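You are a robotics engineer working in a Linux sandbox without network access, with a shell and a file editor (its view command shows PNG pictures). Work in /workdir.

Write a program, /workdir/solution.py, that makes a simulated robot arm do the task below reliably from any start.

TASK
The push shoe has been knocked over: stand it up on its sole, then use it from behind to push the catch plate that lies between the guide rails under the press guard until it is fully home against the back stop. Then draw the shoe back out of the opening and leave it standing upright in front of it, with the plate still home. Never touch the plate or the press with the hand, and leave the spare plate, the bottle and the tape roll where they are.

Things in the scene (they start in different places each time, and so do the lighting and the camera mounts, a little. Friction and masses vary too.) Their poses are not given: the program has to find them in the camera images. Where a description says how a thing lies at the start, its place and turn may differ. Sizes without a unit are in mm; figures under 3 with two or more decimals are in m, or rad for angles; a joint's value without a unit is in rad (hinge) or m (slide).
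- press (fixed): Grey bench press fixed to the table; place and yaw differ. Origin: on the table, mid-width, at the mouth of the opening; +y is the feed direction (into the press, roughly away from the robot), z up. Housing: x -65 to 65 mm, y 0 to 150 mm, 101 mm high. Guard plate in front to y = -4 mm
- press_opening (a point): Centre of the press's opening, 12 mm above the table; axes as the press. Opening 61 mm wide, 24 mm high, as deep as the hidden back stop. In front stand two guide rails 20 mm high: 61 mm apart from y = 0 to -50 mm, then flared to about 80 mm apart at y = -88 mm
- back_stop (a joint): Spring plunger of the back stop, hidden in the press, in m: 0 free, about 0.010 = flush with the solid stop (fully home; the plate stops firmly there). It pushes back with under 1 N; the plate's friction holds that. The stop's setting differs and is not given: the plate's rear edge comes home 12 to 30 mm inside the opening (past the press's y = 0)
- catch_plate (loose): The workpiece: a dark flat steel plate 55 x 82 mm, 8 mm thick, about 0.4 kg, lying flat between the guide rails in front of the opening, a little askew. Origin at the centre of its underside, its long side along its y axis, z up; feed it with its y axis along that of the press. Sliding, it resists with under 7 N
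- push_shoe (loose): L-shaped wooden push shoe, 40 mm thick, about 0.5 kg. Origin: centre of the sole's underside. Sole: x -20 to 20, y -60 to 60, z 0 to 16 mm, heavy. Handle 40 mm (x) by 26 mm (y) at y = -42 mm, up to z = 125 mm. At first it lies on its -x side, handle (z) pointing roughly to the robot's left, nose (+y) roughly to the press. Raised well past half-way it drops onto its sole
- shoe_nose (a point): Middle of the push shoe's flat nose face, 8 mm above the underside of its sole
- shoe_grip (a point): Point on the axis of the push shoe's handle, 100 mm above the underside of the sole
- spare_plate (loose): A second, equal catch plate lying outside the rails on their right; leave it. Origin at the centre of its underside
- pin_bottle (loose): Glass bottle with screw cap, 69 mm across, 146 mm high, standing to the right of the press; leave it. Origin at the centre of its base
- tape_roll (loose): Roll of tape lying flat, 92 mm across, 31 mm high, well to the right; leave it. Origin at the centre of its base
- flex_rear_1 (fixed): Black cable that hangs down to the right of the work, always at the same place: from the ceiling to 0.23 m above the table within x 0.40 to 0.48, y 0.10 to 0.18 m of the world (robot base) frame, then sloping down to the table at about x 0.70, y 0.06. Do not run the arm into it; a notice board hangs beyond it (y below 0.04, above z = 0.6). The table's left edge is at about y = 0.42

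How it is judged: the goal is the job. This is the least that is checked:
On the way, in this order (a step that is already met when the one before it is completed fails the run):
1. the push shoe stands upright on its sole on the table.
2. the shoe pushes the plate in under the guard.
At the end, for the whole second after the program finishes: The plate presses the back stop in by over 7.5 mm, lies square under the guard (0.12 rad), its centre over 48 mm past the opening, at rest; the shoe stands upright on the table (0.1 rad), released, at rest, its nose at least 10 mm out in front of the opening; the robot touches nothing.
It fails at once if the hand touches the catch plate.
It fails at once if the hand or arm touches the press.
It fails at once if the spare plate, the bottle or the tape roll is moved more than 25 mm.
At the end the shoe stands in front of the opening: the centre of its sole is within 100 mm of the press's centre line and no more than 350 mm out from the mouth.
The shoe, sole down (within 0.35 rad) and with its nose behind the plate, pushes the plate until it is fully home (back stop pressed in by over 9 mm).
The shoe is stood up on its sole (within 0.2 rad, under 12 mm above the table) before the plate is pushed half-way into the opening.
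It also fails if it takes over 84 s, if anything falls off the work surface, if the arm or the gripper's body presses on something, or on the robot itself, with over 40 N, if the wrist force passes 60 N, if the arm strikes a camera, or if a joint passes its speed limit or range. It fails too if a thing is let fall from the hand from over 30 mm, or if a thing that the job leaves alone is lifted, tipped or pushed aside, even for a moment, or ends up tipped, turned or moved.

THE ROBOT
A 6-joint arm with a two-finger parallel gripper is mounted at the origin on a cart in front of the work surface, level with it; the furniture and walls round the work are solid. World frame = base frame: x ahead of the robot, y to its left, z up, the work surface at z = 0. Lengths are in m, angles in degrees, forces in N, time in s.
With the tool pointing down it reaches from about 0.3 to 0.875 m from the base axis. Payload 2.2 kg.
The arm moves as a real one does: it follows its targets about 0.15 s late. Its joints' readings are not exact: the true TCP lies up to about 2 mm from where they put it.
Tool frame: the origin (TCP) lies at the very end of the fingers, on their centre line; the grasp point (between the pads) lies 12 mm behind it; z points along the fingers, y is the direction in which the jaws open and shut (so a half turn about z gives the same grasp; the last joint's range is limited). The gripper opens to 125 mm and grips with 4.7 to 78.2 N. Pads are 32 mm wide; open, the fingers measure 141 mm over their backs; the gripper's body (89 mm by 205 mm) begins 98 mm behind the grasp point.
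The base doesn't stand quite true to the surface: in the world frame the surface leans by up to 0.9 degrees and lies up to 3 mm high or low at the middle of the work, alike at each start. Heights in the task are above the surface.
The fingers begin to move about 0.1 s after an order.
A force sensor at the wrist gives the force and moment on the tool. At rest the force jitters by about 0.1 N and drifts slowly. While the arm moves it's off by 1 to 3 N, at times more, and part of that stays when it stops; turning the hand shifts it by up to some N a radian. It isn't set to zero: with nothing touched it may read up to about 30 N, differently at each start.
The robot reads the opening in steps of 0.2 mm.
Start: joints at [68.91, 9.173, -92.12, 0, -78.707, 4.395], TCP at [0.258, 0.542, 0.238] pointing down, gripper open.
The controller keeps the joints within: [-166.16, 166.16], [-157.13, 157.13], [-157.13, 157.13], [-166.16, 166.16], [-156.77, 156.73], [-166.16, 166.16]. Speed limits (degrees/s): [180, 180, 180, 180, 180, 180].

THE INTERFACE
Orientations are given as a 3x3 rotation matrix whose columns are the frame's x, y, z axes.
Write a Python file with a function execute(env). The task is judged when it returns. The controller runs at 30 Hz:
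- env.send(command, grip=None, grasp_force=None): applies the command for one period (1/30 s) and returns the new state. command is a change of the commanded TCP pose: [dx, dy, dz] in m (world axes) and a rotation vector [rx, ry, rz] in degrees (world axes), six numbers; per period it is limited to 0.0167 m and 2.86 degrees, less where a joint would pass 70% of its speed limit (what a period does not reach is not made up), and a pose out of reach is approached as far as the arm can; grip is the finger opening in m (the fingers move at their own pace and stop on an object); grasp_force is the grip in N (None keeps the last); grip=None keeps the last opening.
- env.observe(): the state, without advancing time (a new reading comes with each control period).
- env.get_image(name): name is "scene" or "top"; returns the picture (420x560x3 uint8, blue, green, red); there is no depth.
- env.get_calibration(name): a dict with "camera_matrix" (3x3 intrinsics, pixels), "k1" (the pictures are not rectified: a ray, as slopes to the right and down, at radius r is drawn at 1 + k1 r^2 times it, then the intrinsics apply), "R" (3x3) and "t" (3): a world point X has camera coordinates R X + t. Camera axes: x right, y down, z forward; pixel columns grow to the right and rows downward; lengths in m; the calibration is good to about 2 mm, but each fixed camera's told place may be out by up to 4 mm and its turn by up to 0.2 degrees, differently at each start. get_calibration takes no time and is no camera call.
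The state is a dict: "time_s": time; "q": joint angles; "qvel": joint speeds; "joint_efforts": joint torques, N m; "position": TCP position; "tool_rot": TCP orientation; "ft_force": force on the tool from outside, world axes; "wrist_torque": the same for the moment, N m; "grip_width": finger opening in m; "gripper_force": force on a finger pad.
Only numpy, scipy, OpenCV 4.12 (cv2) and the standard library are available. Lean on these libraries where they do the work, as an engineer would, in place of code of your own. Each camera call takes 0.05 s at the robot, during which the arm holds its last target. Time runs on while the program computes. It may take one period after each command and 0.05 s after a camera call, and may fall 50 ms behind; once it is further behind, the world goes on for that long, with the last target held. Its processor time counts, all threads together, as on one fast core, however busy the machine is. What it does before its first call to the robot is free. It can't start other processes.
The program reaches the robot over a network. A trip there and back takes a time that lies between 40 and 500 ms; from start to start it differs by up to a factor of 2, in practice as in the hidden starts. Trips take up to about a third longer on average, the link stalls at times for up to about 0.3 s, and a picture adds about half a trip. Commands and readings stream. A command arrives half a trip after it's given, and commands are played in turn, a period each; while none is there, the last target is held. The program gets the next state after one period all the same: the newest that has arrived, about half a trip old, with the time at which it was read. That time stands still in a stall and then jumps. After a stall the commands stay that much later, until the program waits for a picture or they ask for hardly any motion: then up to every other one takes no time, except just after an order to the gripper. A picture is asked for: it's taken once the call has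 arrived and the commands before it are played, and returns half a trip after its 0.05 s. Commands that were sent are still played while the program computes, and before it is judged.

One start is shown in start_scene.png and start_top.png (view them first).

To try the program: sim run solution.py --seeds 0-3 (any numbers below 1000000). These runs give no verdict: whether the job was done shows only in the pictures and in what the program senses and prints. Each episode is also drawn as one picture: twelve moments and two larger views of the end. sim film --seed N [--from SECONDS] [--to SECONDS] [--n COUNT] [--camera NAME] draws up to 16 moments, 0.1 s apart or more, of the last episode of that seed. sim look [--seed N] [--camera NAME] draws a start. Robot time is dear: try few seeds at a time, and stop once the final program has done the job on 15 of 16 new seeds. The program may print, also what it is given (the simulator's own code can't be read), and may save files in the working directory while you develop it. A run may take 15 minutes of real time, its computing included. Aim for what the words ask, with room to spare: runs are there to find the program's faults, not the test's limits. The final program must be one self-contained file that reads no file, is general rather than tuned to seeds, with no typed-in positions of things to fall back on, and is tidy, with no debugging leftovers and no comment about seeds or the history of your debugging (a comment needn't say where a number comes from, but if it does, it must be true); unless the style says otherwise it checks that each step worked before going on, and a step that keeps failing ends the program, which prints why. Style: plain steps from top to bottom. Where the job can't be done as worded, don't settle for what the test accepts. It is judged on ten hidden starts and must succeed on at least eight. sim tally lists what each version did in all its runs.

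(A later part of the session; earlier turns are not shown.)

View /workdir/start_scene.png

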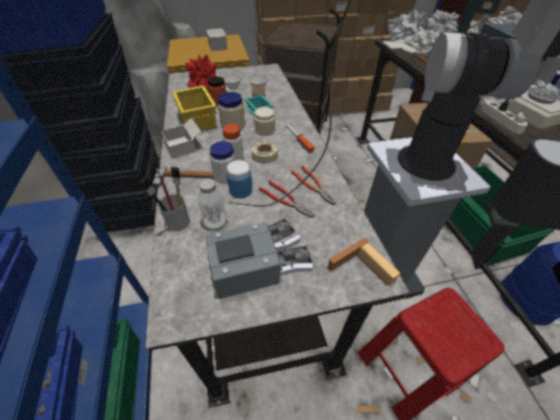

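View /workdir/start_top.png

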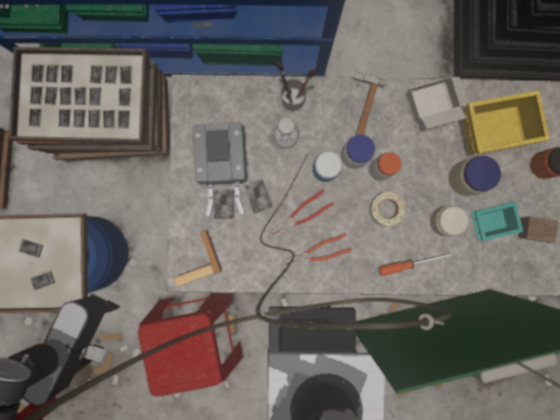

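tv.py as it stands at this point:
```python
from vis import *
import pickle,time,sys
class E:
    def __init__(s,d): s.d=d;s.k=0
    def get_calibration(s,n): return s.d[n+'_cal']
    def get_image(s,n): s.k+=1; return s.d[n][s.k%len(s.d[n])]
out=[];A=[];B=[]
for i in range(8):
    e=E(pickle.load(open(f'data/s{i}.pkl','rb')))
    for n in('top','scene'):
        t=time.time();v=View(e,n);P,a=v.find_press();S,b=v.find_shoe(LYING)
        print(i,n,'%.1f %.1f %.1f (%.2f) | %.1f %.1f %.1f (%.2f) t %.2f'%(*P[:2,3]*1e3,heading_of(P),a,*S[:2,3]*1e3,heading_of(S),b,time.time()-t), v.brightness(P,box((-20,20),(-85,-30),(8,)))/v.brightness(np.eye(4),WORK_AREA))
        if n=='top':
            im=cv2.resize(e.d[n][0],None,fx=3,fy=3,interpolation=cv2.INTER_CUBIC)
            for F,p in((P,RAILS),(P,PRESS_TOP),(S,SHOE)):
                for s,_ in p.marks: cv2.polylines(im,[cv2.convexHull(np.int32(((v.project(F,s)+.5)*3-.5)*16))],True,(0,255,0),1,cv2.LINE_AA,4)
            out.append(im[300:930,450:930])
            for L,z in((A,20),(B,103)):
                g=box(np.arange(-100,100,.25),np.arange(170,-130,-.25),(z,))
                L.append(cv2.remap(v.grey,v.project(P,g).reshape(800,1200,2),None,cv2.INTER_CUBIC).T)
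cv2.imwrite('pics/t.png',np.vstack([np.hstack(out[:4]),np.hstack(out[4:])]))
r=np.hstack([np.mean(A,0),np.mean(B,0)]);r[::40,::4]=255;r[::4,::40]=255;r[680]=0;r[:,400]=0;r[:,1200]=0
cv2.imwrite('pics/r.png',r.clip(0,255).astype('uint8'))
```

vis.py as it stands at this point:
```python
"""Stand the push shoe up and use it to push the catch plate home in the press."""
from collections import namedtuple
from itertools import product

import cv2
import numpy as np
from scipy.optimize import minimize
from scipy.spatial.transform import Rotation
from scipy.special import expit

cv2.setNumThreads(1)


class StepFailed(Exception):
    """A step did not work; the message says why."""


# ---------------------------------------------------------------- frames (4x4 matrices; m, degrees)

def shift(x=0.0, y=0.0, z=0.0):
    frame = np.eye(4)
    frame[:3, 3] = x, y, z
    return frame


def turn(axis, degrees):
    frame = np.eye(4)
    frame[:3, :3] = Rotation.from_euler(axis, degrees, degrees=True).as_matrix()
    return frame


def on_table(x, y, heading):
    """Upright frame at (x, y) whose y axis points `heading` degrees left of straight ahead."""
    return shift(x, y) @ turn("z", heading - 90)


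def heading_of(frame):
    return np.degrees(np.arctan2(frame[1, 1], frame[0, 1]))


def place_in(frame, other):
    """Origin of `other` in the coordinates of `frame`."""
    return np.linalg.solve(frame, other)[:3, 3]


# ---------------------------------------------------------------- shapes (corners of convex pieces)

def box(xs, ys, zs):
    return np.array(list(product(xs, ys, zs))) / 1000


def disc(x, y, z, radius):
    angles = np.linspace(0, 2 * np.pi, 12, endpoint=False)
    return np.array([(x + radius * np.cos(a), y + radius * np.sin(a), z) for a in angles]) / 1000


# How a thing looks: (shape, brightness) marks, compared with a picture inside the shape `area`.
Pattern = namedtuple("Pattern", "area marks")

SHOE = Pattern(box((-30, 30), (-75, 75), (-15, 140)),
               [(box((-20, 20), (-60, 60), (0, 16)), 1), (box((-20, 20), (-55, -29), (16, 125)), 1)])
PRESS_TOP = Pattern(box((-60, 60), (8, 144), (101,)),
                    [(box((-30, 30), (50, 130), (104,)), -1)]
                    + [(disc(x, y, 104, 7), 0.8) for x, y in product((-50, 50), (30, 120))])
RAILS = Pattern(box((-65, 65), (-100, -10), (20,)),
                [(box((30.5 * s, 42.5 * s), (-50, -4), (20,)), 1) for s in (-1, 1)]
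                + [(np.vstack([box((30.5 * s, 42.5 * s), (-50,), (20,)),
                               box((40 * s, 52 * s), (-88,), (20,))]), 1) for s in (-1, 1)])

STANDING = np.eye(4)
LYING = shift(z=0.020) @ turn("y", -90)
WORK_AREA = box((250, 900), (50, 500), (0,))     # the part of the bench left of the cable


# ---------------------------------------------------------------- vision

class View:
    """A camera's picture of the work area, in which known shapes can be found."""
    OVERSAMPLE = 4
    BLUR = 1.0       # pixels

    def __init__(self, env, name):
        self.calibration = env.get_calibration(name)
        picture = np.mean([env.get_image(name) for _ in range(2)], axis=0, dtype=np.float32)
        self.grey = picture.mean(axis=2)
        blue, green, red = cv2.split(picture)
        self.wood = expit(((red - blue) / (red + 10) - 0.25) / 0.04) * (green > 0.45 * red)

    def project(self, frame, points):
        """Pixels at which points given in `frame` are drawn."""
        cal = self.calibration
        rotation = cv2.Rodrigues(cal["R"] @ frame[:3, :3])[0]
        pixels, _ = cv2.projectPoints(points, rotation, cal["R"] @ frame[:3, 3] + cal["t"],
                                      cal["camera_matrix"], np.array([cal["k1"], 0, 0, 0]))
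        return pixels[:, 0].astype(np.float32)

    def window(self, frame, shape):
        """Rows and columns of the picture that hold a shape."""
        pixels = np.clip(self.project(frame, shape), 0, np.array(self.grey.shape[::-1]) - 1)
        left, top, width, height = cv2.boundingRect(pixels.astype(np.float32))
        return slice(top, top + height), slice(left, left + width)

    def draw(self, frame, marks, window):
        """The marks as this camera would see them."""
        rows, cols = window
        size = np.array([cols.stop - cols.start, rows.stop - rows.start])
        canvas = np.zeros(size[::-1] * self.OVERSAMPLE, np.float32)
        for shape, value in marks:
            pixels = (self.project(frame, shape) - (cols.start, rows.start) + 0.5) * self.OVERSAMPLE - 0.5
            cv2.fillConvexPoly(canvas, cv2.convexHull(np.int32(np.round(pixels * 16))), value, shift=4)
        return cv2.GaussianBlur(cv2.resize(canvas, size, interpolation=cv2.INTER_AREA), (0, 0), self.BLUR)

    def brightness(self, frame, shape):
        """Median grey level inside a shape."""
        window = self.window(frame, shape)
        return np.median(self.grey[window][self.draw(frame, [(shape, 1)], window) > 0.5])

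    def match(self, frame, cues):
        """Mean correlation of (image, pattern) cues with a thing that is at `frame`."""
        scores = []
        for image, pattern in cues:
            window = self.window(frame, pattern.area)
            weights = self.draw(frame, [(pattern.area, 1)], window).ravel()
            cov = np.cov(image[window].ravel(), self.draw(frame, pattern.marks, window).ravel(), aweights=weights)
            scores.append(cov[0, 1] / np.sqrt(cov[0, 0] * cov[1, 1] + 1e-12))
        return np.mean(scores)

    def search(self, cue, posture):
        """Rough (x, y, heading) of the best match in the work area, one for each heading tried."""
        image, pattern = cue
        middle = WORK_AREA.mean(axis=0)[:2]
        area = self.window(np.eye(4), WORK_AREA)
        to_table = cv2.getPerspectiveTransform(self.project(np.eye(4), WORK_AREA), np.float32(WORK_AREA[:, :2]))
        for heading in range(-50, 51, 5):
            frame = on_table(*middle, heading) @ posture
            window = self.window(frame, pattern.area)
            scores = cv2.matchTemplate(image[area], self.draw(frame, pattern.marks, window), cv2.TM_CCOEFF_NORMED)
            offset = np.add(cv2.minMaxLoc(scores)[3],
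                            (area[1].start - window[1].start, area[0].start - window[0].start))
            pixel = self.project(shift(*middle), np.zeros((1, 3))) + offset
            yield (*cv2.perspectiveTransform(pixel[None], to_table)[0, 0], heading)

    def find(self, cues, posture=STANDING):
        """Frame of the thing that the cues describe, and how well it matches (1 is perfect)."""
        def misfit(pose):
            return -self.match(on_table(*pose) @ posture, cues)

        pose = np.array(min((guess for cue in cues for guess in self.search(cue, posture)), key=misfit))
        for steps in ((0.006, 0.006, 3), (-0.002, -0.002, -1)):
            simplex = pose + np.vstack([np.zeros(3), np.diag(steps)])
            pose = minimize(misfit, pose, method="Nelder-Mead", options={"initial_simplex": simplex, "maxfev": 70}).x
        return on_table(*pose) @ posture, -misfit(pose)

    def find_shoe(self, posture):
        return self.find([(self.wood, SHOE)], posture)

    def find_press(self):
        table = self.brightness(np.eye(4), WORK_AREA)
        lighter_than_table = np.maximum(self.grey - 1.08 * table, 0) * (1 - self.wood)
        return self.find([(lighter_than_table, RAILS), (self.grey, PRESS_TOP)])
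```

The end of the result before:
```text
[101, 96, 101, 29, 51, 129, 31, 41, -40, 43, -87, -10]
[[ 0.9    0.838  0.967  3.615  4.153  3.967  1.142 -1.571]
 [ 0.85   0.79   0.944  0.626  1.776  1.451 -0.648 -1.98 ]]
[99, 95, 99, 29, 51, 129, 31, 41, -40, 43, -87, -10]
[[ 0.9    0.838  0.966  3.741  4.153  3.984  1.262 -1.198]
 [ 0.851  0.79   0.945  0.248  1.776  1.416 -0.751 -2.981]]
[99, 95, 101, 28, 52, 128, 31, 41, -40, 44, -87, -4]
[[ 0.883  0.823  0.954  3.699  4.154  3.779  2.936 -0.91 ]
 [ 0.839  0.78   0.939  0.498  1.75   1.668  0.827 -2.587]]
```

```bash
cd /workdir; python3 - <<'E'
s=open('vis.py').read()
a=s.index('PRESS_TOP =');b=s.index('STANDING =')
s=s[:a]+'''PRESS_TOP = Pattern(box((-60, 60), (8, 144), (95,)),       # a dark lid and four light bolts
                    [(box((-29, 29), (52, 130), (95, 100)), -1)]
                    + [(disc(x, y, 99, 6), 0.7) for x, y in product((-50, 50), (30, 120))])
RAILS = Pattern(box((-65, 65), (-100, -10), (20,)),
                [(box((31 * s, 41 * s), (-40, -10), (20,)), 1) for s in (-1, 1)]
                + [(np.vstack([box((31 * s, 41 * s), (-40,), (20,)),
                               box((43 * s, 53 * s), (-87,), (20,))]), 1) for s in (-1, 1)])

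'''+s[b:]
open('vis.py','w').write(s)
E
python3 tv.py
```

```text
0 top 596.3 298.4 -2.3 (0.93) | 393.5 241.3 -17.8 (0.96) t 0.26 0.70235294
0 scene 588.7 298.6 -1.0 (0.95) | 383.0 237.9 -18.3 (0.95) t 0.29 0.654862
1 top 632.0 307.3 11.0 (0.91) | 462.6 208.6 -17.5 (0.98) t 0.26 0.69766015
1 scene 637.1 306.6 12.3 (0.88) | 468.3 204.7 -17.9 (0.97) t 0.30 0.64375716
2 top 620.9 296.7 -1.3 (0.90) | 412.6 291.8 4.0 (0.96) t 0.26 0.6811512
2 scene 616.5 303.7 -0.4 (0.96) | 408.8 294.3 4.3 (0.96) t 0.30 0.6368821
3 top 611.4 288.1 5.9 (0.92) | 436.4 318.7 23.5 (0.94) t 0.26 0.77976876
3 scene 613.4 292.5 7.2 (0.90) | 435.8 318.7 23.2 (0.95) t 0.30 0.636472
4 top 596.5 293.1 5.5 (0.89) | 411.6 277.2 12.0 (0.94) t 0.26 0.716143
4 scene 599.8 291.0 7.3 (0.92) | 411.1 269.3 13.5 (0.95) t 0.29 0.65157896
5 top 584.4 317.3 6.5 (0.88) | 442.9 210.3 -7.7 (0.95) t 0.25 0.736612
5 scene 588.4 316.7 8.4 (0.88) | 443.1 206.2 -8.6 (0.95) t 0.28 0.6868186
6 top 625.2 295.6 3.1 (0.87) | 417.4 244.5 -11.7 (0.91) t 0.25 0.7560096
6 scene 627.5 297.1 4.1 (0.92) | 416.4 241.8 -12.4 (0.94) t 0.28 0.666318
7 top 628.9 325.2 1.0 (0.91) | 487.4 202.9 -21.6 (0.96) t 0.26 0.68852454
7 scene 625.7 327.4 2.2 (0.92) | 482.7 203.5 -22.5 (0.95) t 0.29 0.6498439
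```

```bash
cd /workdir; cat > arm0.py <<'E'

import pickle
def execute(env):
    log=[]
    def send(c,**k):
        s=env.send(c,**k);log.append((cur.copy(),s));return s
    cur=np.eye(4)
    for _ in range(45): s=send(np.zeros(6))
    cur[:3,:3]=s['tool_rot'];cur[:3,3]=s['position']
    def move(G,T):
        d=np.r_[G[:3,3]-cur[:3,3],Rotation.from_matrix(G[:3,:3]@cur[:3,:3].T).as_rotvec(degrees=True)]
        for f in np.diff(.5-.5*np.cos(np.linspace(0,np.pi,int(T*30)))):
            cur[:3,3]+=d[:3]*f;cur[:3,:3]=Rotation.from_rotvec(d[3:]*f,degrees=True).as_matrix()@cur[:3,:3]
            send(d*f)
        for _ in range(30): s=send(np.zeros(6))
        print(s['q'].round(1),(s['position']-cur[:3,3]).round(4),s['ft_force'].round(2))
    D=turn('y',180)
    move(on_table(.38,.36,0)@shift(z=.2)@D,2)
    move(on_table(.38,.36,0)@shift(z=.12)@turn('y',-60)@D,2.5)
    move(on_table(.38,.35,-15)@shift(z=.12)@turn('y',25)@D,3.5)
    pickle.dump(log,open('data/arm0.pkl','wb'))
E
cat vis.py arm0.py > t0.py; sim run t0.py --seeds 0 --film; python3 -c "
import pickle,numpy as np
np.set_printoptions(suppress=True,linewidth=200)
L=pickle.load(open('data/arm0.pkl','rb'))
for c,s in L[:140:4]: print(s['time_s'],(c[:3,3]*1e3).round(1),(s['position']*1e3).round(1),s['ft_force'].round(2))"; ls pics
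```

```text
seed 0: ran (13.81 s)
  peaks (forces smoothed over 0.04 s; joint_speed as a share of its limit): {'wrist_N': 1.36, 'joint_speed': 0.2}
  printed:
    [  48.2   -0.5 -105.4    0.6  -74.3  -42. ] [0.003  0.0051 0.0096] [  0.64   7.1  -12.51]
    [  64.3   51.9  -68.8  -24.  -113.6  -24. ] [0.003  0.005  0.0094] [  0.9    3.39 -18.08]
    [  35.3  -14.4 -129.    22.4  -47.1  -52.4] [0.0029 0.005  0.0094] [ 2.38  6.92 -9.42]
seed 0 drawn, picture: /workdir/pics/film_9_0.png
1 run
0.0 [0. 0. 0.] [255.2 536.8 229.4] [  3.78   7.31 -12.25]
0.0833 [0. 0. 0.] [255.1 536.4 228.8] [  3.83   6.65 -12.9 ]
0.2167 [0. 0. 0.] [255.2 536.6 229.1] [  3.58   7.4  -12.72]
0.3417 [0. 0. 0.] [255.2 536.8 229.3] [  3.54   7.36 -12.16]
0.475 [0. 0. 0.] [255.1 536.5 229. ] [  3.76   6.8  -13.12]
0.6083 [0. 0. 0.] [255.2 536.6 229.1] [  3.64   7.14 -12.58]
0.75 [0. 0. 0.] [255.2 536.7 229.2] [  3.86   7.18 -12.32]
0.8833 [0. 0. 0.] [255.2 536.6 229.1] [  3.65   7.06 -12.79]
1.0083 [0. 0. 0.] [255.2 536.6 229.1] [  3.96   7.18 -12.91]
1.1333 [0. 0. 0.] [255.2 536.7 229.2] [  3.94   7.28 -12.58]
1.275 [0. 0. 0.] [255.2 536.7 229.1] [  3.87   7.08 -12.62]
1.4167 [0. 0. 0.] [255.1 536.6 229.1] [  3.82   7.24 -12.72]
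1.55 [256.5 534.6 228.8] [255.2 536.7 229.1] [  3.92   7.17 -12.64]
1.6833 [260.7 528.8 227.8] [255.2 536.7 229.2] [  3.79   7.39 -12.69]
1.8167 [267.5 519.2 226.2] [255.4 536.4 230. ] [  3.01   7.34 -13.87]
1.9417 [276.5 506.5 224.1] [260.1 535.8 234.8] [  4.47   7.87 -12.1 ]
2.0833 [287.3 491.1 221.6] [266.7 528.2 235.4] [  3.02   7.42 -12.44]
2.2167 [299.5 473.8 218.7] [275.  516.9 234. ] [  2.11   6.95 -12.14]
2.3583 [312.6 455.4 215.7] [285.8 501.7 231.6] [  2.41   7.91 -12.88]
2.4917 [325.9 436.6 212.6] [297.7 485.2 229.1] [  1.56   7.61 -13.02]
2.6167 [338.7 418.4 209.6] [309.8 468.3 226.5] [  2.27   7.17 -12.75]
2.75 [350.7 401.5 206.8] [323.  449.6 223.6] [  2.84   8.56 -13.78]
2.8833 [361.1 386.7 204.4] [336.1 431.1 220.6] [  2.     6.11 -12.22]
3.0167 [369.6 374.7 202.4] [348.4 413.5 217.8] [  0.83   5.14 -11.13]
3.15 [375.7 366.1 201. ] [359.6 397.7 215.2] [  1.74   7.18 -12.83]
3.2917 [379.2 361.1 200.2] [369.5 383.5 212.9] [  1.44   6.78 -12.75]
3.4167 [380. 360. 200.] [376.1 374.  211.4] [  0.09   6.66 -11.96]
3.5417 [380. 360. 200.] [380.6 367.9 210.3] [  1.3    6.67 -13.37]
3.6833 [380. 360. 200.] [382.6 365.3 209.7] [  0.85   6.92 -12.47]
3.825 [380. 360. 200.] [382.8 365.2 209.6] [  0.59   7.07 -12.46]
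3.95 [380. 360. 200.] [382.8 365.3 209.5] [  0.63   7.19 -12.57]
4.0833 [380. 360. 200.] [382.9 365.2 209.6] [  0.55   7.04 -12.46]
4.2167 [380. 360. 200.] [383.  365.1 209.6] [  0.82   7.19 -12.24]
4.35 [380. 360. 200.] [383.  365.1 209.6] [  0.65   7.05 -12.38]
4.475 [380.  360.  199.7] [383.1 365.  209.6] [  0.69   7.39 -12.62]
c.png
film_9_0.png
look_1.png
r.png
s.png
s0.png
t.png
t0.png
```

View /workdir/pics/film_9_0.png

```bash
cd /workdir; cat > kin.py <<'E'
from vis import *
import pickle
from scipy.optimize import least_squares
def chain(q,p):
    F=turn('z',q[0])@shift(p[0],0,p[1]);o=[F]
    F=F@turn('y',q[1])@shift(0,p[2],p[3]);o.append(F)
    F=F@turn('y',-q[2])@shift(p[4],0,p[5])@turn('z',q[3]);o.append(F)
    F=F@shift(0,p[6],0)@turn('y',-q[4]);o.append(F)
    F=F@shift(p[7],0,p[8])@turn('z',q[5]);o.append(F)
    return o
L=pickle.load(open('data/arm0.pkl','rb'))[40::6]
r=least_squares(lambda p:np.ravel([chain(s['q'],p)[-1][:3,3]-s['position'] for _,s in L]),np.zeros(9));PK=r.x
if __name__=='__main__':print(r.x.round(4),abs(r.fun).max())
E
python3 kin.py
```

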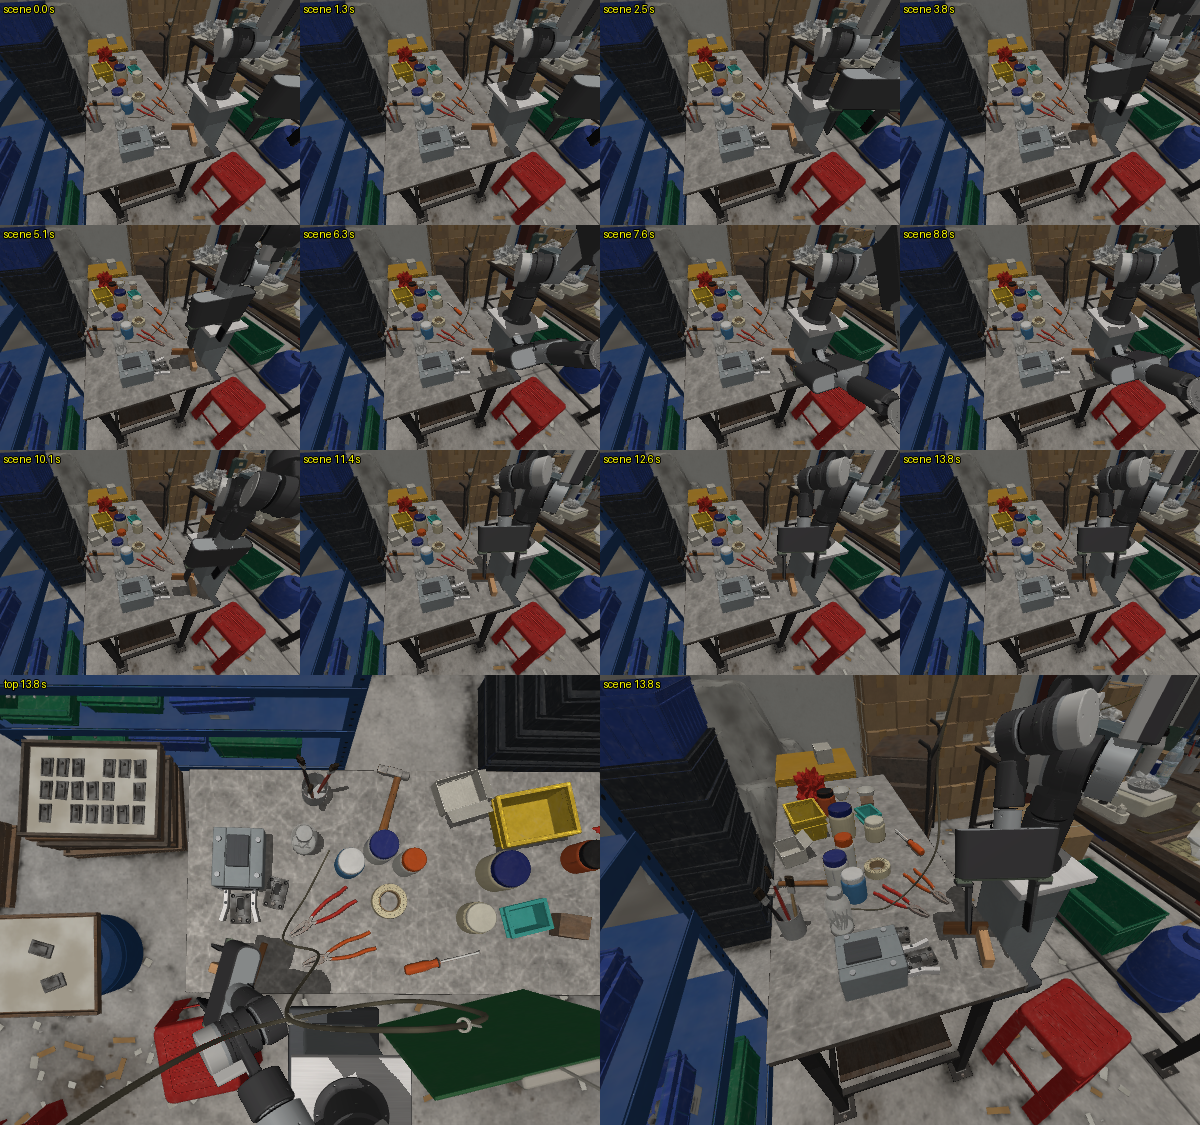

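```text
[ 0.      0.3396  0.0159  0.4041 -0.      0.5444 -0.0618 -0.      0.3934] 3.0531133177191805e-16
```

```bash
cd /workdir; cat > mot.py <<'E'

    def plate_rear_edge(self, press):
        """Where, along the press's y axis, the plate's rear edge shows; None if no plate shows."""
        ys = np.arange(-150, -24)
        pixels = self.project(press, box(np.arange(-20, 21, 2), ys, (8,))).reshape(-1, len(ys), 2)
        profile = cv2.remap(self.grey, pixels, None, cv2.INTER_LINEAR).mean(axis=0)
        darkening = 1 - profile[10:] / profile[:-10]
        return ys[darkening.argmax() + 5] / 1000 if darkening.max() > 0.15 else None


# ---------------------------------------------------------------- arm

class Arm:
    """Moves the hand; while something is held, poses are those of the held thing."""
    RATE = 30

    def __init__(self, env):
        self.env = env
        self.state = env.observe()
        self.held = np.eye(4)            # frame of the held thing in the tool frame
        self.target = self.pose()

    def pose(self):
        tool = shift(*self.state["position"])
        tool[:3, :3] = self.state["tool_rot"]
        return tool @ self.held

    def step(self, target):
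        old, new = (frame @ np.linalg.inv(self.held) for frame in (self.target, target))
        self.state = self.env.send(np.concatenate(difference(old, new)))
        self.target = target

    def wait(self, seconds):
        """Hold still; returns the mean force on the tool."""
        forces = []
        for _ in range(round(seconds * self.RATE)):
            self.state = self.env.send(np.zeros(6))
            forces.append(self.state["ft_force"])
        return np.mean(forces, axis=0)

    def glide(self, goal, speed=0.25, turn_rate=50):
        """Send a smooth straight move, without waiting for the arm to arrive."""
        start = self.target
        way, rotation = difference(start, goal)
        seconds = 0.3 + max(np.linalg.norm(way) / speed, np.linalg.norm(rotation) / turn_rate)
        for part in np.sin(np.linspace(0, np.pi / 2, round(seconds * self.RATE))[1:]) ** 2:
            target = shift(*part * way) @ start
            target[:3, :3] = Rotation.from_rotvec(part * rotation, degrees=True).as_matrix() @ start[:3, :3]
            self.step(target)

    def move(self, goal, speed=0.25, tolerance=0.002):
        """Glide to `goal` and check that the arm comes to rest there."""
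        self.glide(goal, speed)
        for _ in range(25):
            self.wait(0.1)
            way, rotation = difference(self.pose(), goal)
            if (np.linalg.norm(way) < tolerance and np.linalg.norm(rotation) < 3
                    and np.abs(self.state["qvel"]).max() < 0.5):
                return
        raise StepFailed(f"the arm did not settle at its target ({np.linalg.norm(way) * 1000:.0f} mm off)")

    def start(self, goal):
        """First move: the idle arm sags below its target, which can be read off only once it has moved."""
        self.move(goal, tolerance=0.025)
        self.wait(0.3)
        self.target = self.pose()

    def feel(self, direction, distance, speed, force_limit, free_force):
        """Advance until the resistance passes `force_limit`; returns the pose there, or None if it never does."""
        travelled = 0.0
        resistance = deque([0.0] * 3, maxlen=3)
        while travelled < distance:
            read_at = self.state["time_s"]
            self.step(shift(*direction * speed / self.RATE) @ self.target)
            travelled += speed / self.RATE
            while self.state["time_s"] == read_at:      # never advance blind while the link stalls
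                self.wait(1 / self.RATE)
            resistance.append((free_force - self.state["ft_force"]) @ direction)
            if min(resistance) > force_limit:
                return self.pose()
        return None

    def set_fingers(self, opening, force=None):
        """Move the fingers and wait until they have stopped; returns the opening reached."""
        before = self.state["grip_width"]
        self.state = self.env.send(np.zeros(6), grip=opening, grasp_force=force)
        for _ in range(20):
            last = self.state
            self.wait(0.2)
            width = self.state["grip_width"]
            if (abs(width - before) > 0.003 and abs(width - last["grip_width"]) < 0.0003
                    and self.state["time_s"] - last["time_s"] > 0.1):
                break
        return width

    def hold(self, held):
        self.target = self.target @ np.linalg.inv(self.held) @ held
        self.held = held


# ---------------------------------------------------------------- the job

HANDLE_Y = -0.042            # handle's axis, in the shoe's frame
HANDLE_WIDTH = 0.026
NOSE_Y = 0.060
OPEN = 0.070                 # finger opening round the handle
GRIP_FORCE = 70
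PADS = turn("y", 180) @ shift(z=0.012)       # tool frame, pointing down, about its grasp point
DOWN = np.array([0.0, 0.0, -1.0])
HOVER = 0.002                # gap under the sole while pushing
HOME_FORCE = 14              # twice the most that the sliding plate resists with
HOME_DEPTHS = (0.012, 0.030)
DEPTH_DOUBT = 0.006          # allowance for error in the measured depth of the nose
GOOD_MATCH = 0.7


def require(condition, reason):
    if not condition:
        raise StepFailed(reason)


def locate_shoe(views, posture, complaint):
    """The shoe's frame as each camera sees it, provided both see it in this posture at one place."""
    frames, scores = zip(*(view.find_shoe(posture) for view in views))
    require(min(scores) > GOOD_MATCH and np.linalg.norm(place_in(*frames)) < 0.025, complaint)
    return frames


def grasp(arm, shoe):
    width = arm.set_fingers(0.0, GRIP_FORCE)
    require(abs(width - HANDLE_WIDTH) < 0.004, f"the fingers shut to {width * 1000:.0f} mm, not on the handle")
    arm.hold(np.linalg.solve(arm.target, shoe))


def release(arm):
    require(arm.set_fingers(OPEN) > OPEN - 0.005, "the fingers did not open")
    arm.hold(np.eye(4))


def touch_down(arm, distance):
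    """Lower the held shoe until the table carries it."""
    contact = arm.feel(DOWN, distance, 0.005, 4, arm.wait(0.3))
    require(contact is not None, "the shoe did not meet the table")
    arm.step(shift(z=contact[2, 3] - arm.target[2, 3]) @ arm.target)


def side_grasp(shoe):
    """Tool pose on the lying shoe's handle, and the hand's lean towards the handle's free end.

    The more it leans now, the less it leans towards the cable once the shoe stands,
    so it leans as far as the table and the arm's reach allow.
    """
    shoulder, wrist, reach = shift(z=0.34), shift(z=-0.393), 0.90
    for lean in (60, 55, 50, 45):
        tool = shoe @ shift(0.008, HANDLE_Y, 0.055) @ turn("y", 90 - lean) @ PADS
        if np.linalg.norm(place_in(shoulder, tool @ wrist)) < reach:
            return tool
    raise StepFailed("the shoe lies out of reach")


def stand_shoe_up(arm, shoe, press):
    """Pick the lying shoe up, roll it upright and set it down; returns where it was put."""
    tool = side_grasp(shoe)
    arm.env.send(np.zeros(6), grip=OPEN)
    arm.start(shift(z=0.08) @ tool)
    arm.move(tool, speed=0.1)
    grasp(arm, shoe)
    arm.glide(shift(z=0.04) @ shoe, speed=0.1)

    # Short of the rails, near the table's left edge and turned right, so that the hand clears the cable.
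    spot = on_table(min(press[0, 3] - 0.225, 0.385), 0.36, -30) @ shift(y=-HANDLE_Y)
    arm.glide(shift(z=0.045) @ spot, turn_rate=35)
    arm.move(shift(z=0.014) @ spot, speed=0.06)
    touch_down(arm, 0.03)
    release(arm)
    arm.glide(arm.target @ shift(z=-0.12))
    return spot


def push_plate_home(arm, press, rear_edge):
    """With the shoe in hand, push the plate against the back stop; returns the shoe's pose before the push."""
    feed = press[:3, 1]

    def nose_depth(shoe):
        return place_in(press, shoe)[1] + NOSE_Y

    behind_plate = press @ shift(y=min(rear_edge, -0.088) - 0.018 - NOSE_Y)
    arm.glide(shift(z=0.007) @ arm.target)
    arm.move(shift(z=0.007) @ behind_plate, speed=0.1)
    touch_down(arm, 0.016)
    start = shift(z=HOVER) @ arm.target
    arm.move(start)

    free_force = arm.wait(0.3)
    slow_from = HOME_DEPTHS[0] - DEPTH_DOUBT
    stop = arm.feel(feed, slow_from - nose_depth(start), 0.025, HOME_FORCE, free_force)
    if stop is None:
        stop = arm.feel(feed, HOME_DEPTHS[1] + 0.02 - slow_from, 0.005, HOME_FORCE, free_force)
    arm.move(start, speed=0.08)
    require(stop is not None, "the back stop was not felt")
    depth = nose_depth(stop)
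    require(depth > slow_from, f"the push jammed short of home, with the nose at {depth * 1000:.0f} mm")
    print(f"The plate stopped firmly with its rear edge {depth * 1000:.0f} mm inside the opening.")


def do_job(env):
    arm = Arm(env)
    out_of_view = arm.pose()

    # 1. Find the press, the plate and the lying shoe.
    top, scene = View(env, "top"), View(env, "scene")
    press, score = top.find_press()
    require(score > GOOD_MATCH, "the press was not found")
    rear_edge = top.plate_rear_edge(press)
    require(rear_edge is not None, "no plate was found between the rails")
    sightings = locate_shoe((top, scene), LYING, "the lying shoe was not found")
    shoe = on_table(*np.mean([(*frame[:2, 3], heading_of(frame)) for frame in sightings], axis=0)) @ LYING

    # 2. Stand the shoe up, and see that it stands.
    put_at = stand_shoe_up(arm, shoe, press)
    arm.move(out_of_view)
    shoe, _ = locate_shoe((View(env, "top"), View(env, "scene")), STANDING, "the shoe did not stay upright")

    # 3. Take it again from above. Along the jaws the shoe's place is known, which shows the camera's error;
    # across them that error is the same for shoe and press, and cancels.
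    correction = shift(*-place_in(put_at, shoe)[1] * put_at[:3, 1])
    shoe, press_at = correction @ shoe, correction @ press
    tool = shoe @ shift(0, HANDLE_Y, 0.060) @ PADS
    arm.glide(shift(z=0.11) @ tool)
    arm.move(tool, speed=0.12)
    grasp(arm, shoe)

    # 4. Push the plate home and draw the shoe back.
    push_plate_home(arm, press_at, rear_edge)

    # 5. Leave the shoe standing, and look the result over.
    touch_down(arm, 0.01)
    release(arm)
    arm.glide(shift(z=0.12) @ arm.target)
    arm.move(out_of_view)
    top, scene = View(env, "top"), View(env, "scene")
    shoe, _ = locate_shoe((top, scene), STANDING, "the shoe is not upright at the end")
    across, along, _ = place_in(press, shoe)
    require(abs(across) < 0.05 and along + NOSE_Y < -0.02, "the shoe does not stand in front of the opening")


def execute(env):
    try:
        do_job(env)
        print("Done: the plate is home and the shoe stands in front of the opening.")
    except StepFailed as reason:
        print(f"Stopped: {reason}.")
E
python3 - <<'E'
s=open('vis.py').read().replace('import namedtuple','import deque, namedtuple')
s=s.replace('''

# ---------------------------------------------------------------- shapes''','''

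def difference(start, goal):
    """Translation and rotation vector from one frame to another, in world axes."""
    rotation = Rotation.from_matrix(goal[:3, :3] @ start[:3, :3].T)
    return goal[:3, 3] - start[:3, 3], rotation.as_rotvec(degrees=True)


# ---------------------------------------------------------------- shapes''')
open('solution.py','w').write(s+open('mot.py').read())
E
cat > wrap.py <<'E'

import pickle
_ex=execute
class _W:
    def __init__(s,e): s.e=e;s.log=[];s.im=[];s.ev=[]
    def observe(s): return s.e.observe()
    def get_calibration(s,n): return s.e.get_calibration(n)
    def get_image(s,n):
        i=s.e.get_image(n);s.im.append((n,i));return i
    def send(s,c,**k):
        r=s.e.send(c,**k);s.log.append((np.array(c),r));return r
def _f(r):
    if isinstance(r,np.ndarray) and r.shape==(4,4): return '[%.1f %.1f %.1f h%.1f]'%(*r[:3,3]*1e3,heading_of(r))
    if isinstance(r,tuple): return ' '.join(map(_f,r))
    return 'None' if r is None else '%.4f'%r
def execute(env):
    w=_W(env)
    def tr(c,n):
        o=getattr(c,n)
        def g(*a,**k):
            i=len(w.log);r=o(*a,**k);w.ev.append((n,i,len(w.log)));print('%.1f'%env.observe()['time_s'],n,_f(r));return r
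        setattr(c,n,g)
    tr(View,'find');tr(View,'plate_rear_edge');tr(Arm,'feel');tr(Arm,'set_fingers')
    try: _ex(w)
    finally:
        c={n:env.get_calibration(n) for n in('top','scene')}
        f='data/run_%d.pkl'%round(c['top']['t'][0]*1e5);print(f)
        pickle.dump(dict(log=w.log,im=w.im,ev=w.ev,cal=c),open(f,'wb'))
E
cat solution.py wrap.py > dev.py; sim run dev.py --seeds 0
```

```text
seed 0: ran (51.04 s, 0.6 s of it while the program computed)
  peaks (forces smoothed over 0.04 s; joint_speed as a share of its limit): {'wrist_N': 18.09, 'joint_speed': 0.35}
  printed:
    1.3 find [596.4 298.4 0.0 h-2.3] 0.9344
    1.3 plate_rear_edge -0.0910
    1.4 find [393.5 241.3 20.0 h-17.8] 0.9617
    1.5 find [383.3 237.6 20.0 h-18.0] 0.9466
    6.2 set_fingers 0.0258
    14.6 feel [408.5 339.0 0.3 h-30.0]
    15.4 set_fingers 0.0699
    19.5 find [412.0 336.8 0.0 h-30.1] 0.9579
    19.6 find [401.4 333.1 0.0 h-32.5] 0.9505
    23.3 set_fingers 0.0258
    27.8 feel [423.8 307.1 -0.6 h-2.3]
    33.9 feel None
    40.7 feel [563.2 299.7 -0.2 h-2.2]
    The plate stopped firmly with its rear edge 31 mm inside the opening.
    44.6 feel [423.8 307.2 -0.6 h-2.3]
    45.6 set_fingers 0.0699
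    49.5 find [426.7 306.6 0.0 h-2.0] 0.9599
    49.6 find [416.5 303.0 0.0 h-2.5] 0.9389
    Done: the plate is home and the shoe stands in front of the opening.
    data/run_13670.pkl
seed 0 drawn, picture: /workdir/pics/film_10_0.png
1 run
```

View /workdir/pics/film_10_0.png

```bash
cd /workdir; cat > lg.py <<'E'
import pickle,numpy as np,sys,cv2
rows=[]
for f in sys.argv[1:]:
    d=pickle.load(open(f,'rb'));L=d['log']
    F=np.array([s['ft_force'] for _,s in L]);P=np.array([s['position'] for _,s in L]);C=np.cumsum([c[:3] for c,_ in L],0);C+=P[-1]-C[-1]
    F-=F[-1];im=np.full((420,1900,3),255,'uint8')
    for k in range(-25,26,5): cv2.line(im,(0,210-k*8),(1900,210-k*8),(215,)*3 if k else (0,0,0))
    for n,a,b in d['ev']:
        for x in(a,b):cv2.line(im,(x,0),(x,420),(180,180,180))
        cv2.putText(im,n[:4],(a,12),0,.4,(0,0,0))
    for y,c in((F[:,0],(0,0,255)),(F[:,1],(0,160,0)),(F[:,2],(255,0,0))):
        cv2.polylines(im,[np.int32(np.c_[np.arange(len(y)),210-8*y])],False,c)
    rows.append(im)
    if len(sys.argv)==2:
      np.set_printoptions(suppress=True,linewidth=200)
      for n,a,b in d['ev']:
        if n=='feel':
            print()
            for i in range(b-24,b+16,3): print(i-b,L[i][1]['time_s'],(C[i]*1e3).round(1),(P[i]*1e3).round(1),(F[i]-F[a]).round(1))
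cv2.imwrite('pics/l.png',np.vstack(rows))
E
python3 lg.py data/run_13670.pkl
```

View /workdir/pics/l.png

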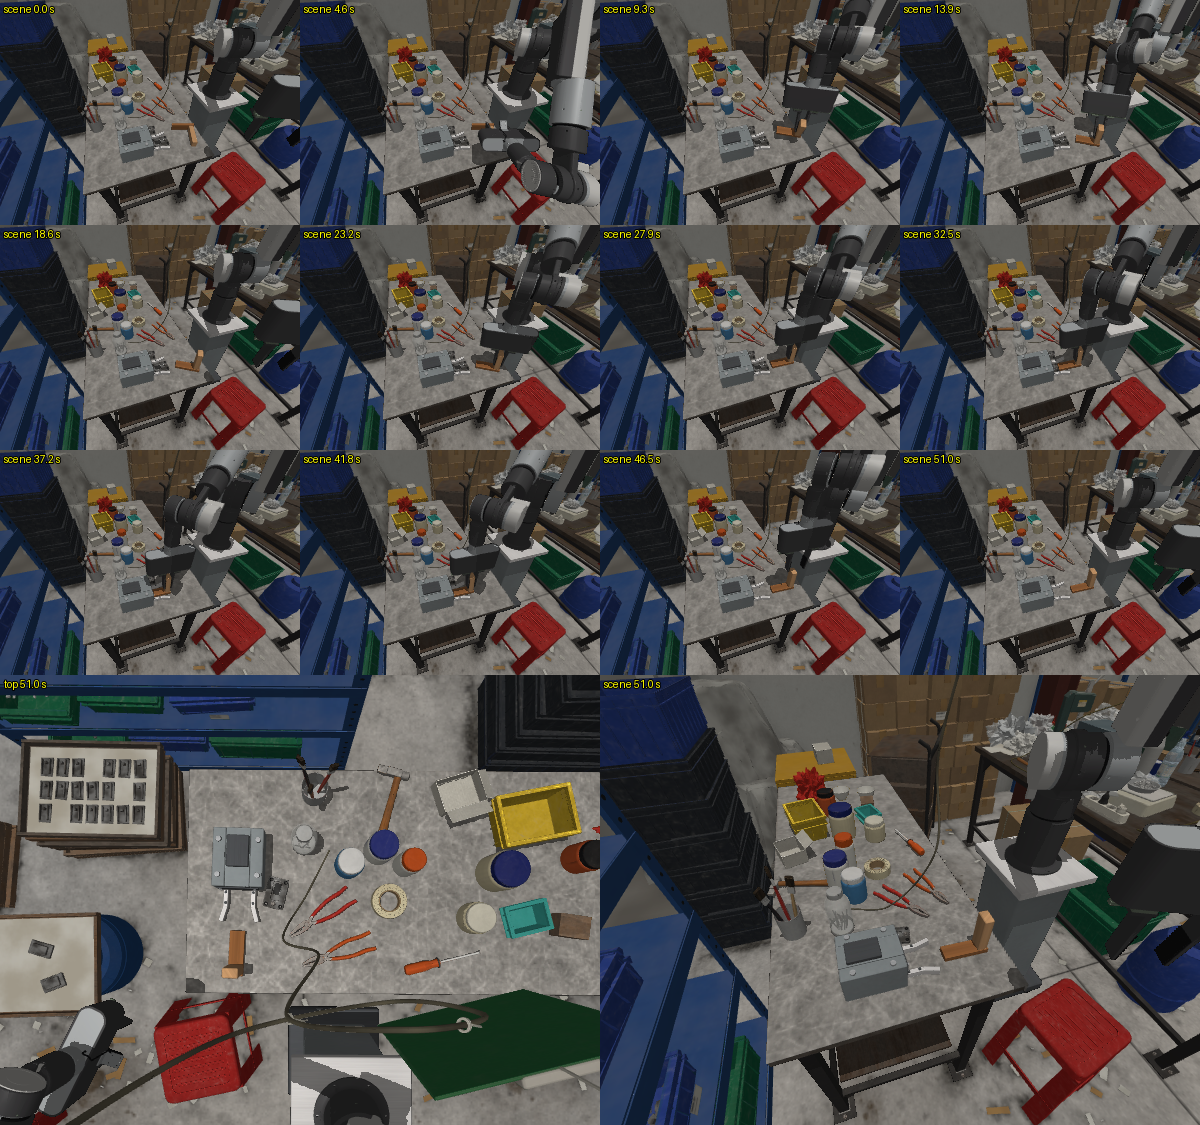

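```text

-24 13.775 [370.5 357.   45.8] [370.4 357.7  47.9] [ 0.1 -0.1  0.3]
-21 13.8833 [370.5 357.   45.3] [370.4 357.7  47.4] [ 0.1 -0.2 -0.1]
-18 13.9917 [370.5 357.   44.8] [370.4 357.7  46.8] [-0.1 -0.   0.6]
-15 14.0833 [370.5 357.   44.3] [370.4 357.7  46.4] [0.1 0.2 0.4]
-12 14.2 [370.5 357.   43.8] [370.4 357.7  45.8] [0.2 0.1 0.2]
-9 14.275 [370.5 357.   43.3] [370.4 357.7  45.4] [ 0.1 -0.1  0.2]
-6 14.3917 [370.5 357.   42.8] [370.5 357.7  45. ] [-0.5 -0.7  1.7]
-3 14.4917 [370.5 357.   42.3] [370.9 358.1  44.9] [-0.7 -0.7  4.5]
0 14.5833 [370.5 357.   44.5] [371.2 358.4  44.9] [-1.3 -1.3  7. ]
3 14.7 [370.5 357.   44.5] [371.7 358.8  44.9] [-2.4 -2.2 11.6]
6 14.7917 [370.5 357.   44.5] [372.  359.1  44.9] [-3.2 -2.4 14.8]
9 14.8917 [370.5 357.   44.5] [372. 359.  45.] [-1.8  1.8  5.1]
12 14.975 [370.5 357.   44.5] [372.4 358.6  45.3] [0.2 0.2 5.8]
15 15.0833 [370.5 357.   44.5] [371.6 358.2  45.3] [-0.2  0.3  5.8]

-24 26.9167 [381.6 308.1  47.4] [381.5 308.7  49.5] [-0.  -0.2  0.2]
-21 26.9167 [381.6 308.1  47.4] [381.5 308.7  49.5] [-0.  -0.2  0.2]
-18 27.2167 [381.6 308.1  47. ] [381.4 308.6  48.2] [-0.  -0.3  0.1]
-15 27.3167 [381.6 308.1  46.5] [381.5 308.7  48.2] [ 0.1 -0.1  0.2]
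-12 27.4167 [381.6 308.1  46. ] [381.6 308.8  48. ] [ 0.1 -0.1  0.4]
-9 27.5167 [381.6 308.1  45.5] [381.4 308.7  47.7] [0.1 0.  0.5]
-6 27.6083 [381.6 308.1  45. ] [381.5 308.7  47.5] [-0.5 -0.3  1.7]
-3 27.7167 [381.6 308.1  44.5] [381.8 308.8  47.4] [-0.8 -0.7  4.4]
0 27.8167 [381.6 308.1  47. ] [381.8 308.8  47.4] [-2.2 -1.4  9.1]
3 27.9167 [381.6 308.1  47.6] [381.8 308.8  47.4] [-3.9 -2.3 14.7]
6 28.0167 [381.6 308.1  48.7] [381.8 308.8  47.4] [-5.  -2.6 18.2]
9 28.1083 [381.6 308.1  49. ] [381.8 308.8  47.4] [-5.7 -3.  20.5]
12 28.2083 [381.6 308.1  49. ] [381.8 308.8  47.4] [-4.1 -2.2 14.7]
15 28.3083 [381.6 308.1  49. ] [381.8 308.8  47.4] [-1.4 -1.2  5.5]

-24 33.15 [477.4 304.2  49. ] [468.  305.2  49.3] [-0.8  0.6 -0.4]
-21 33.25 [479.9 304.1  49. ] [470.5 305.1  49.3] [-0.8  0.5 -0.2]
-18 33.35 [482.4 304.   49. ] [473.  305.   49.3] [-0.7 -0.1 -0. ]
-15 33.45 [484.9 303.9  49. ] [475.5 304.9  49.3] [-1.7  0.8 -0.2]
-12 33.55 [487.4 303.8  49. ] [478.  304.7  49.3] [-1.6  0.1 -0.1]
-9 33.6333 [489.9 303.7  49. ] [480.  304.7  49.3] [-1.1  0.4 -0.2]
-6 33.75 [492.4 303.6  49. ] [482.9 304.6  49.3] [-1.2  0.  -0.7]
-3 33.8417 [494.9 303.5  49. ] [485.2 304.5  49.2] [-0.9  0.1 -0.1]
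0 33.9583 [496.7 303.4  49. ] [488.2 304.4  49.3] [-1.6  0.1  0.3]
3 34.0417 [497.2 303.4  49. ] [490.2 304.3  49.3] [-1.2  0.   0.4]
6 34.15 [497.7 303.4  49. ] [493.  304.1  49.3] [-1.2  0.2  0.1]
9 34.25 [498.2 303.4  49. ] [495.4 304.1  49.3] [-1.4 -0.2 -0.2]
12 34.3583 [498.7 303.3  49. ] [496.6 304.   49.3] [-1.2  0.4  0.2]
15 34.45 [499.2 303.3  49. ] [497.1 304.   49.3] [-1.7  0.1 -0. ]

-24 39.9417 [526.7 302.2  49. ] [521.6 302.2  48.5] [-6.5  0.9  1.3]
-21 40.0333 [527.2 302.2  49. ] [521.6 302.   48.4] [-7.3  1.1  1.5]
-18 40.1583 [527.7 302.2  49. ] [521.7 301.9  48.3] [-8.1  0.8  1.7]
-15 40.2417 [528.2 302.2  49. ] [521.7 301.7  48.2] [-8.6  0.9  2. ]
-12 40.3583 [528.7 302.1  49. ] [521.7 301.6  48.1] [-9.5  0.9  2.8]
-9 40.4417 [529.2 302.1  49. ] [521.8 301.6  48.2] [-10.4   0.7   3.6]
-6 40.55 [529.7 302.1  49. ] [521.9 301.6  48.2] [-11.4   0.9   4.9]
-3 40.65 [530.2 302.1  49. ] [521.9 301.6  48.3] [-12.5   0.9   6. ]
0 40.7417 [530.4 302.1  49. ] [521.9 301.6  48.3] [-13.4   0.9   6.9]
3 40.85 [529.1 302.1  49. ] [522.  301.6  48.4] [-14.7   1.1   7.9]
6 40.95 [526.1 302.2  49. ] [522.  301.6  48.5] [-15.8   0.9   8.8]
9 41.05 [521.7 302.4  49. ] [522.  301.6  48.5] [-16.3   1.    9.8]
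12 41.15 [515.8 302.7  49. ] [522.  301.6  48.5] [-16.4   1.2   9.9]
15 41.25 [508.7 302.9  49. ] [522.  301.4  48.5] [-11.9   1.8   4.2]

-24 43.8167 [381.6 308.1  47.6] [381.6 308.7  49.3] [0.2 0.3 0. ]
-21 43.875 [381.6 308.1  47.1] [381.6 308.7  49.3] [ 0.2 -0.1  0. ]
-18 44.0083 [381.6 308.1  47.1] [381.7 308.8  49.1] [ 0.  -0.1 -0. ]
-15 44.1167 [381.6 308.1  46.6] [381.8 309.   48.9] [0.2 0.2 0.2]
-12 44.2167 [381.6 308.1  46.1] [381.7 308.8  48.4] [ 0.3 -0.  -0.2]
-9 44.325 [381.6 308.1  45.6] [381.6 308.7  47.8] [-0.1 -0.  -0. ]
-6 44.4167 [381.6 308.1  45.1] [381.6 308.8  47.5] [-0.9 -0.3  1.7]
-3 44.5 [381.6 308.1  44.6] [381.8 308.9  47.4] [-1.  -0.6  4.9]
0 44.6083 [381.6 308.1  47. ] [381.8 308.9  47.4] [-2.7 -1.6 10.2]
3 44.7167 [381.6 308.1  47. ] [381.8 308.9  47.4] [-4.2 -2.2 15.8]
6 44.8 [381.6 308.1  47. ] [381.8 308.9  47.4] [-5.3 -2.7 18.8]
9 44.9 [381.6 308.1  47. ] [381.8 308.9  47.4] [-5.2 -2.6 18.3]
12 45.0167 [381.6 308.1  47. ] [382.5 309.2  46.7] [ 0.9 -0.7  5.2]
15 45.125 [381.6 308.1  47. ] [382.7 309.5  47.1] [ 0.3 -0.5  5.7]
```

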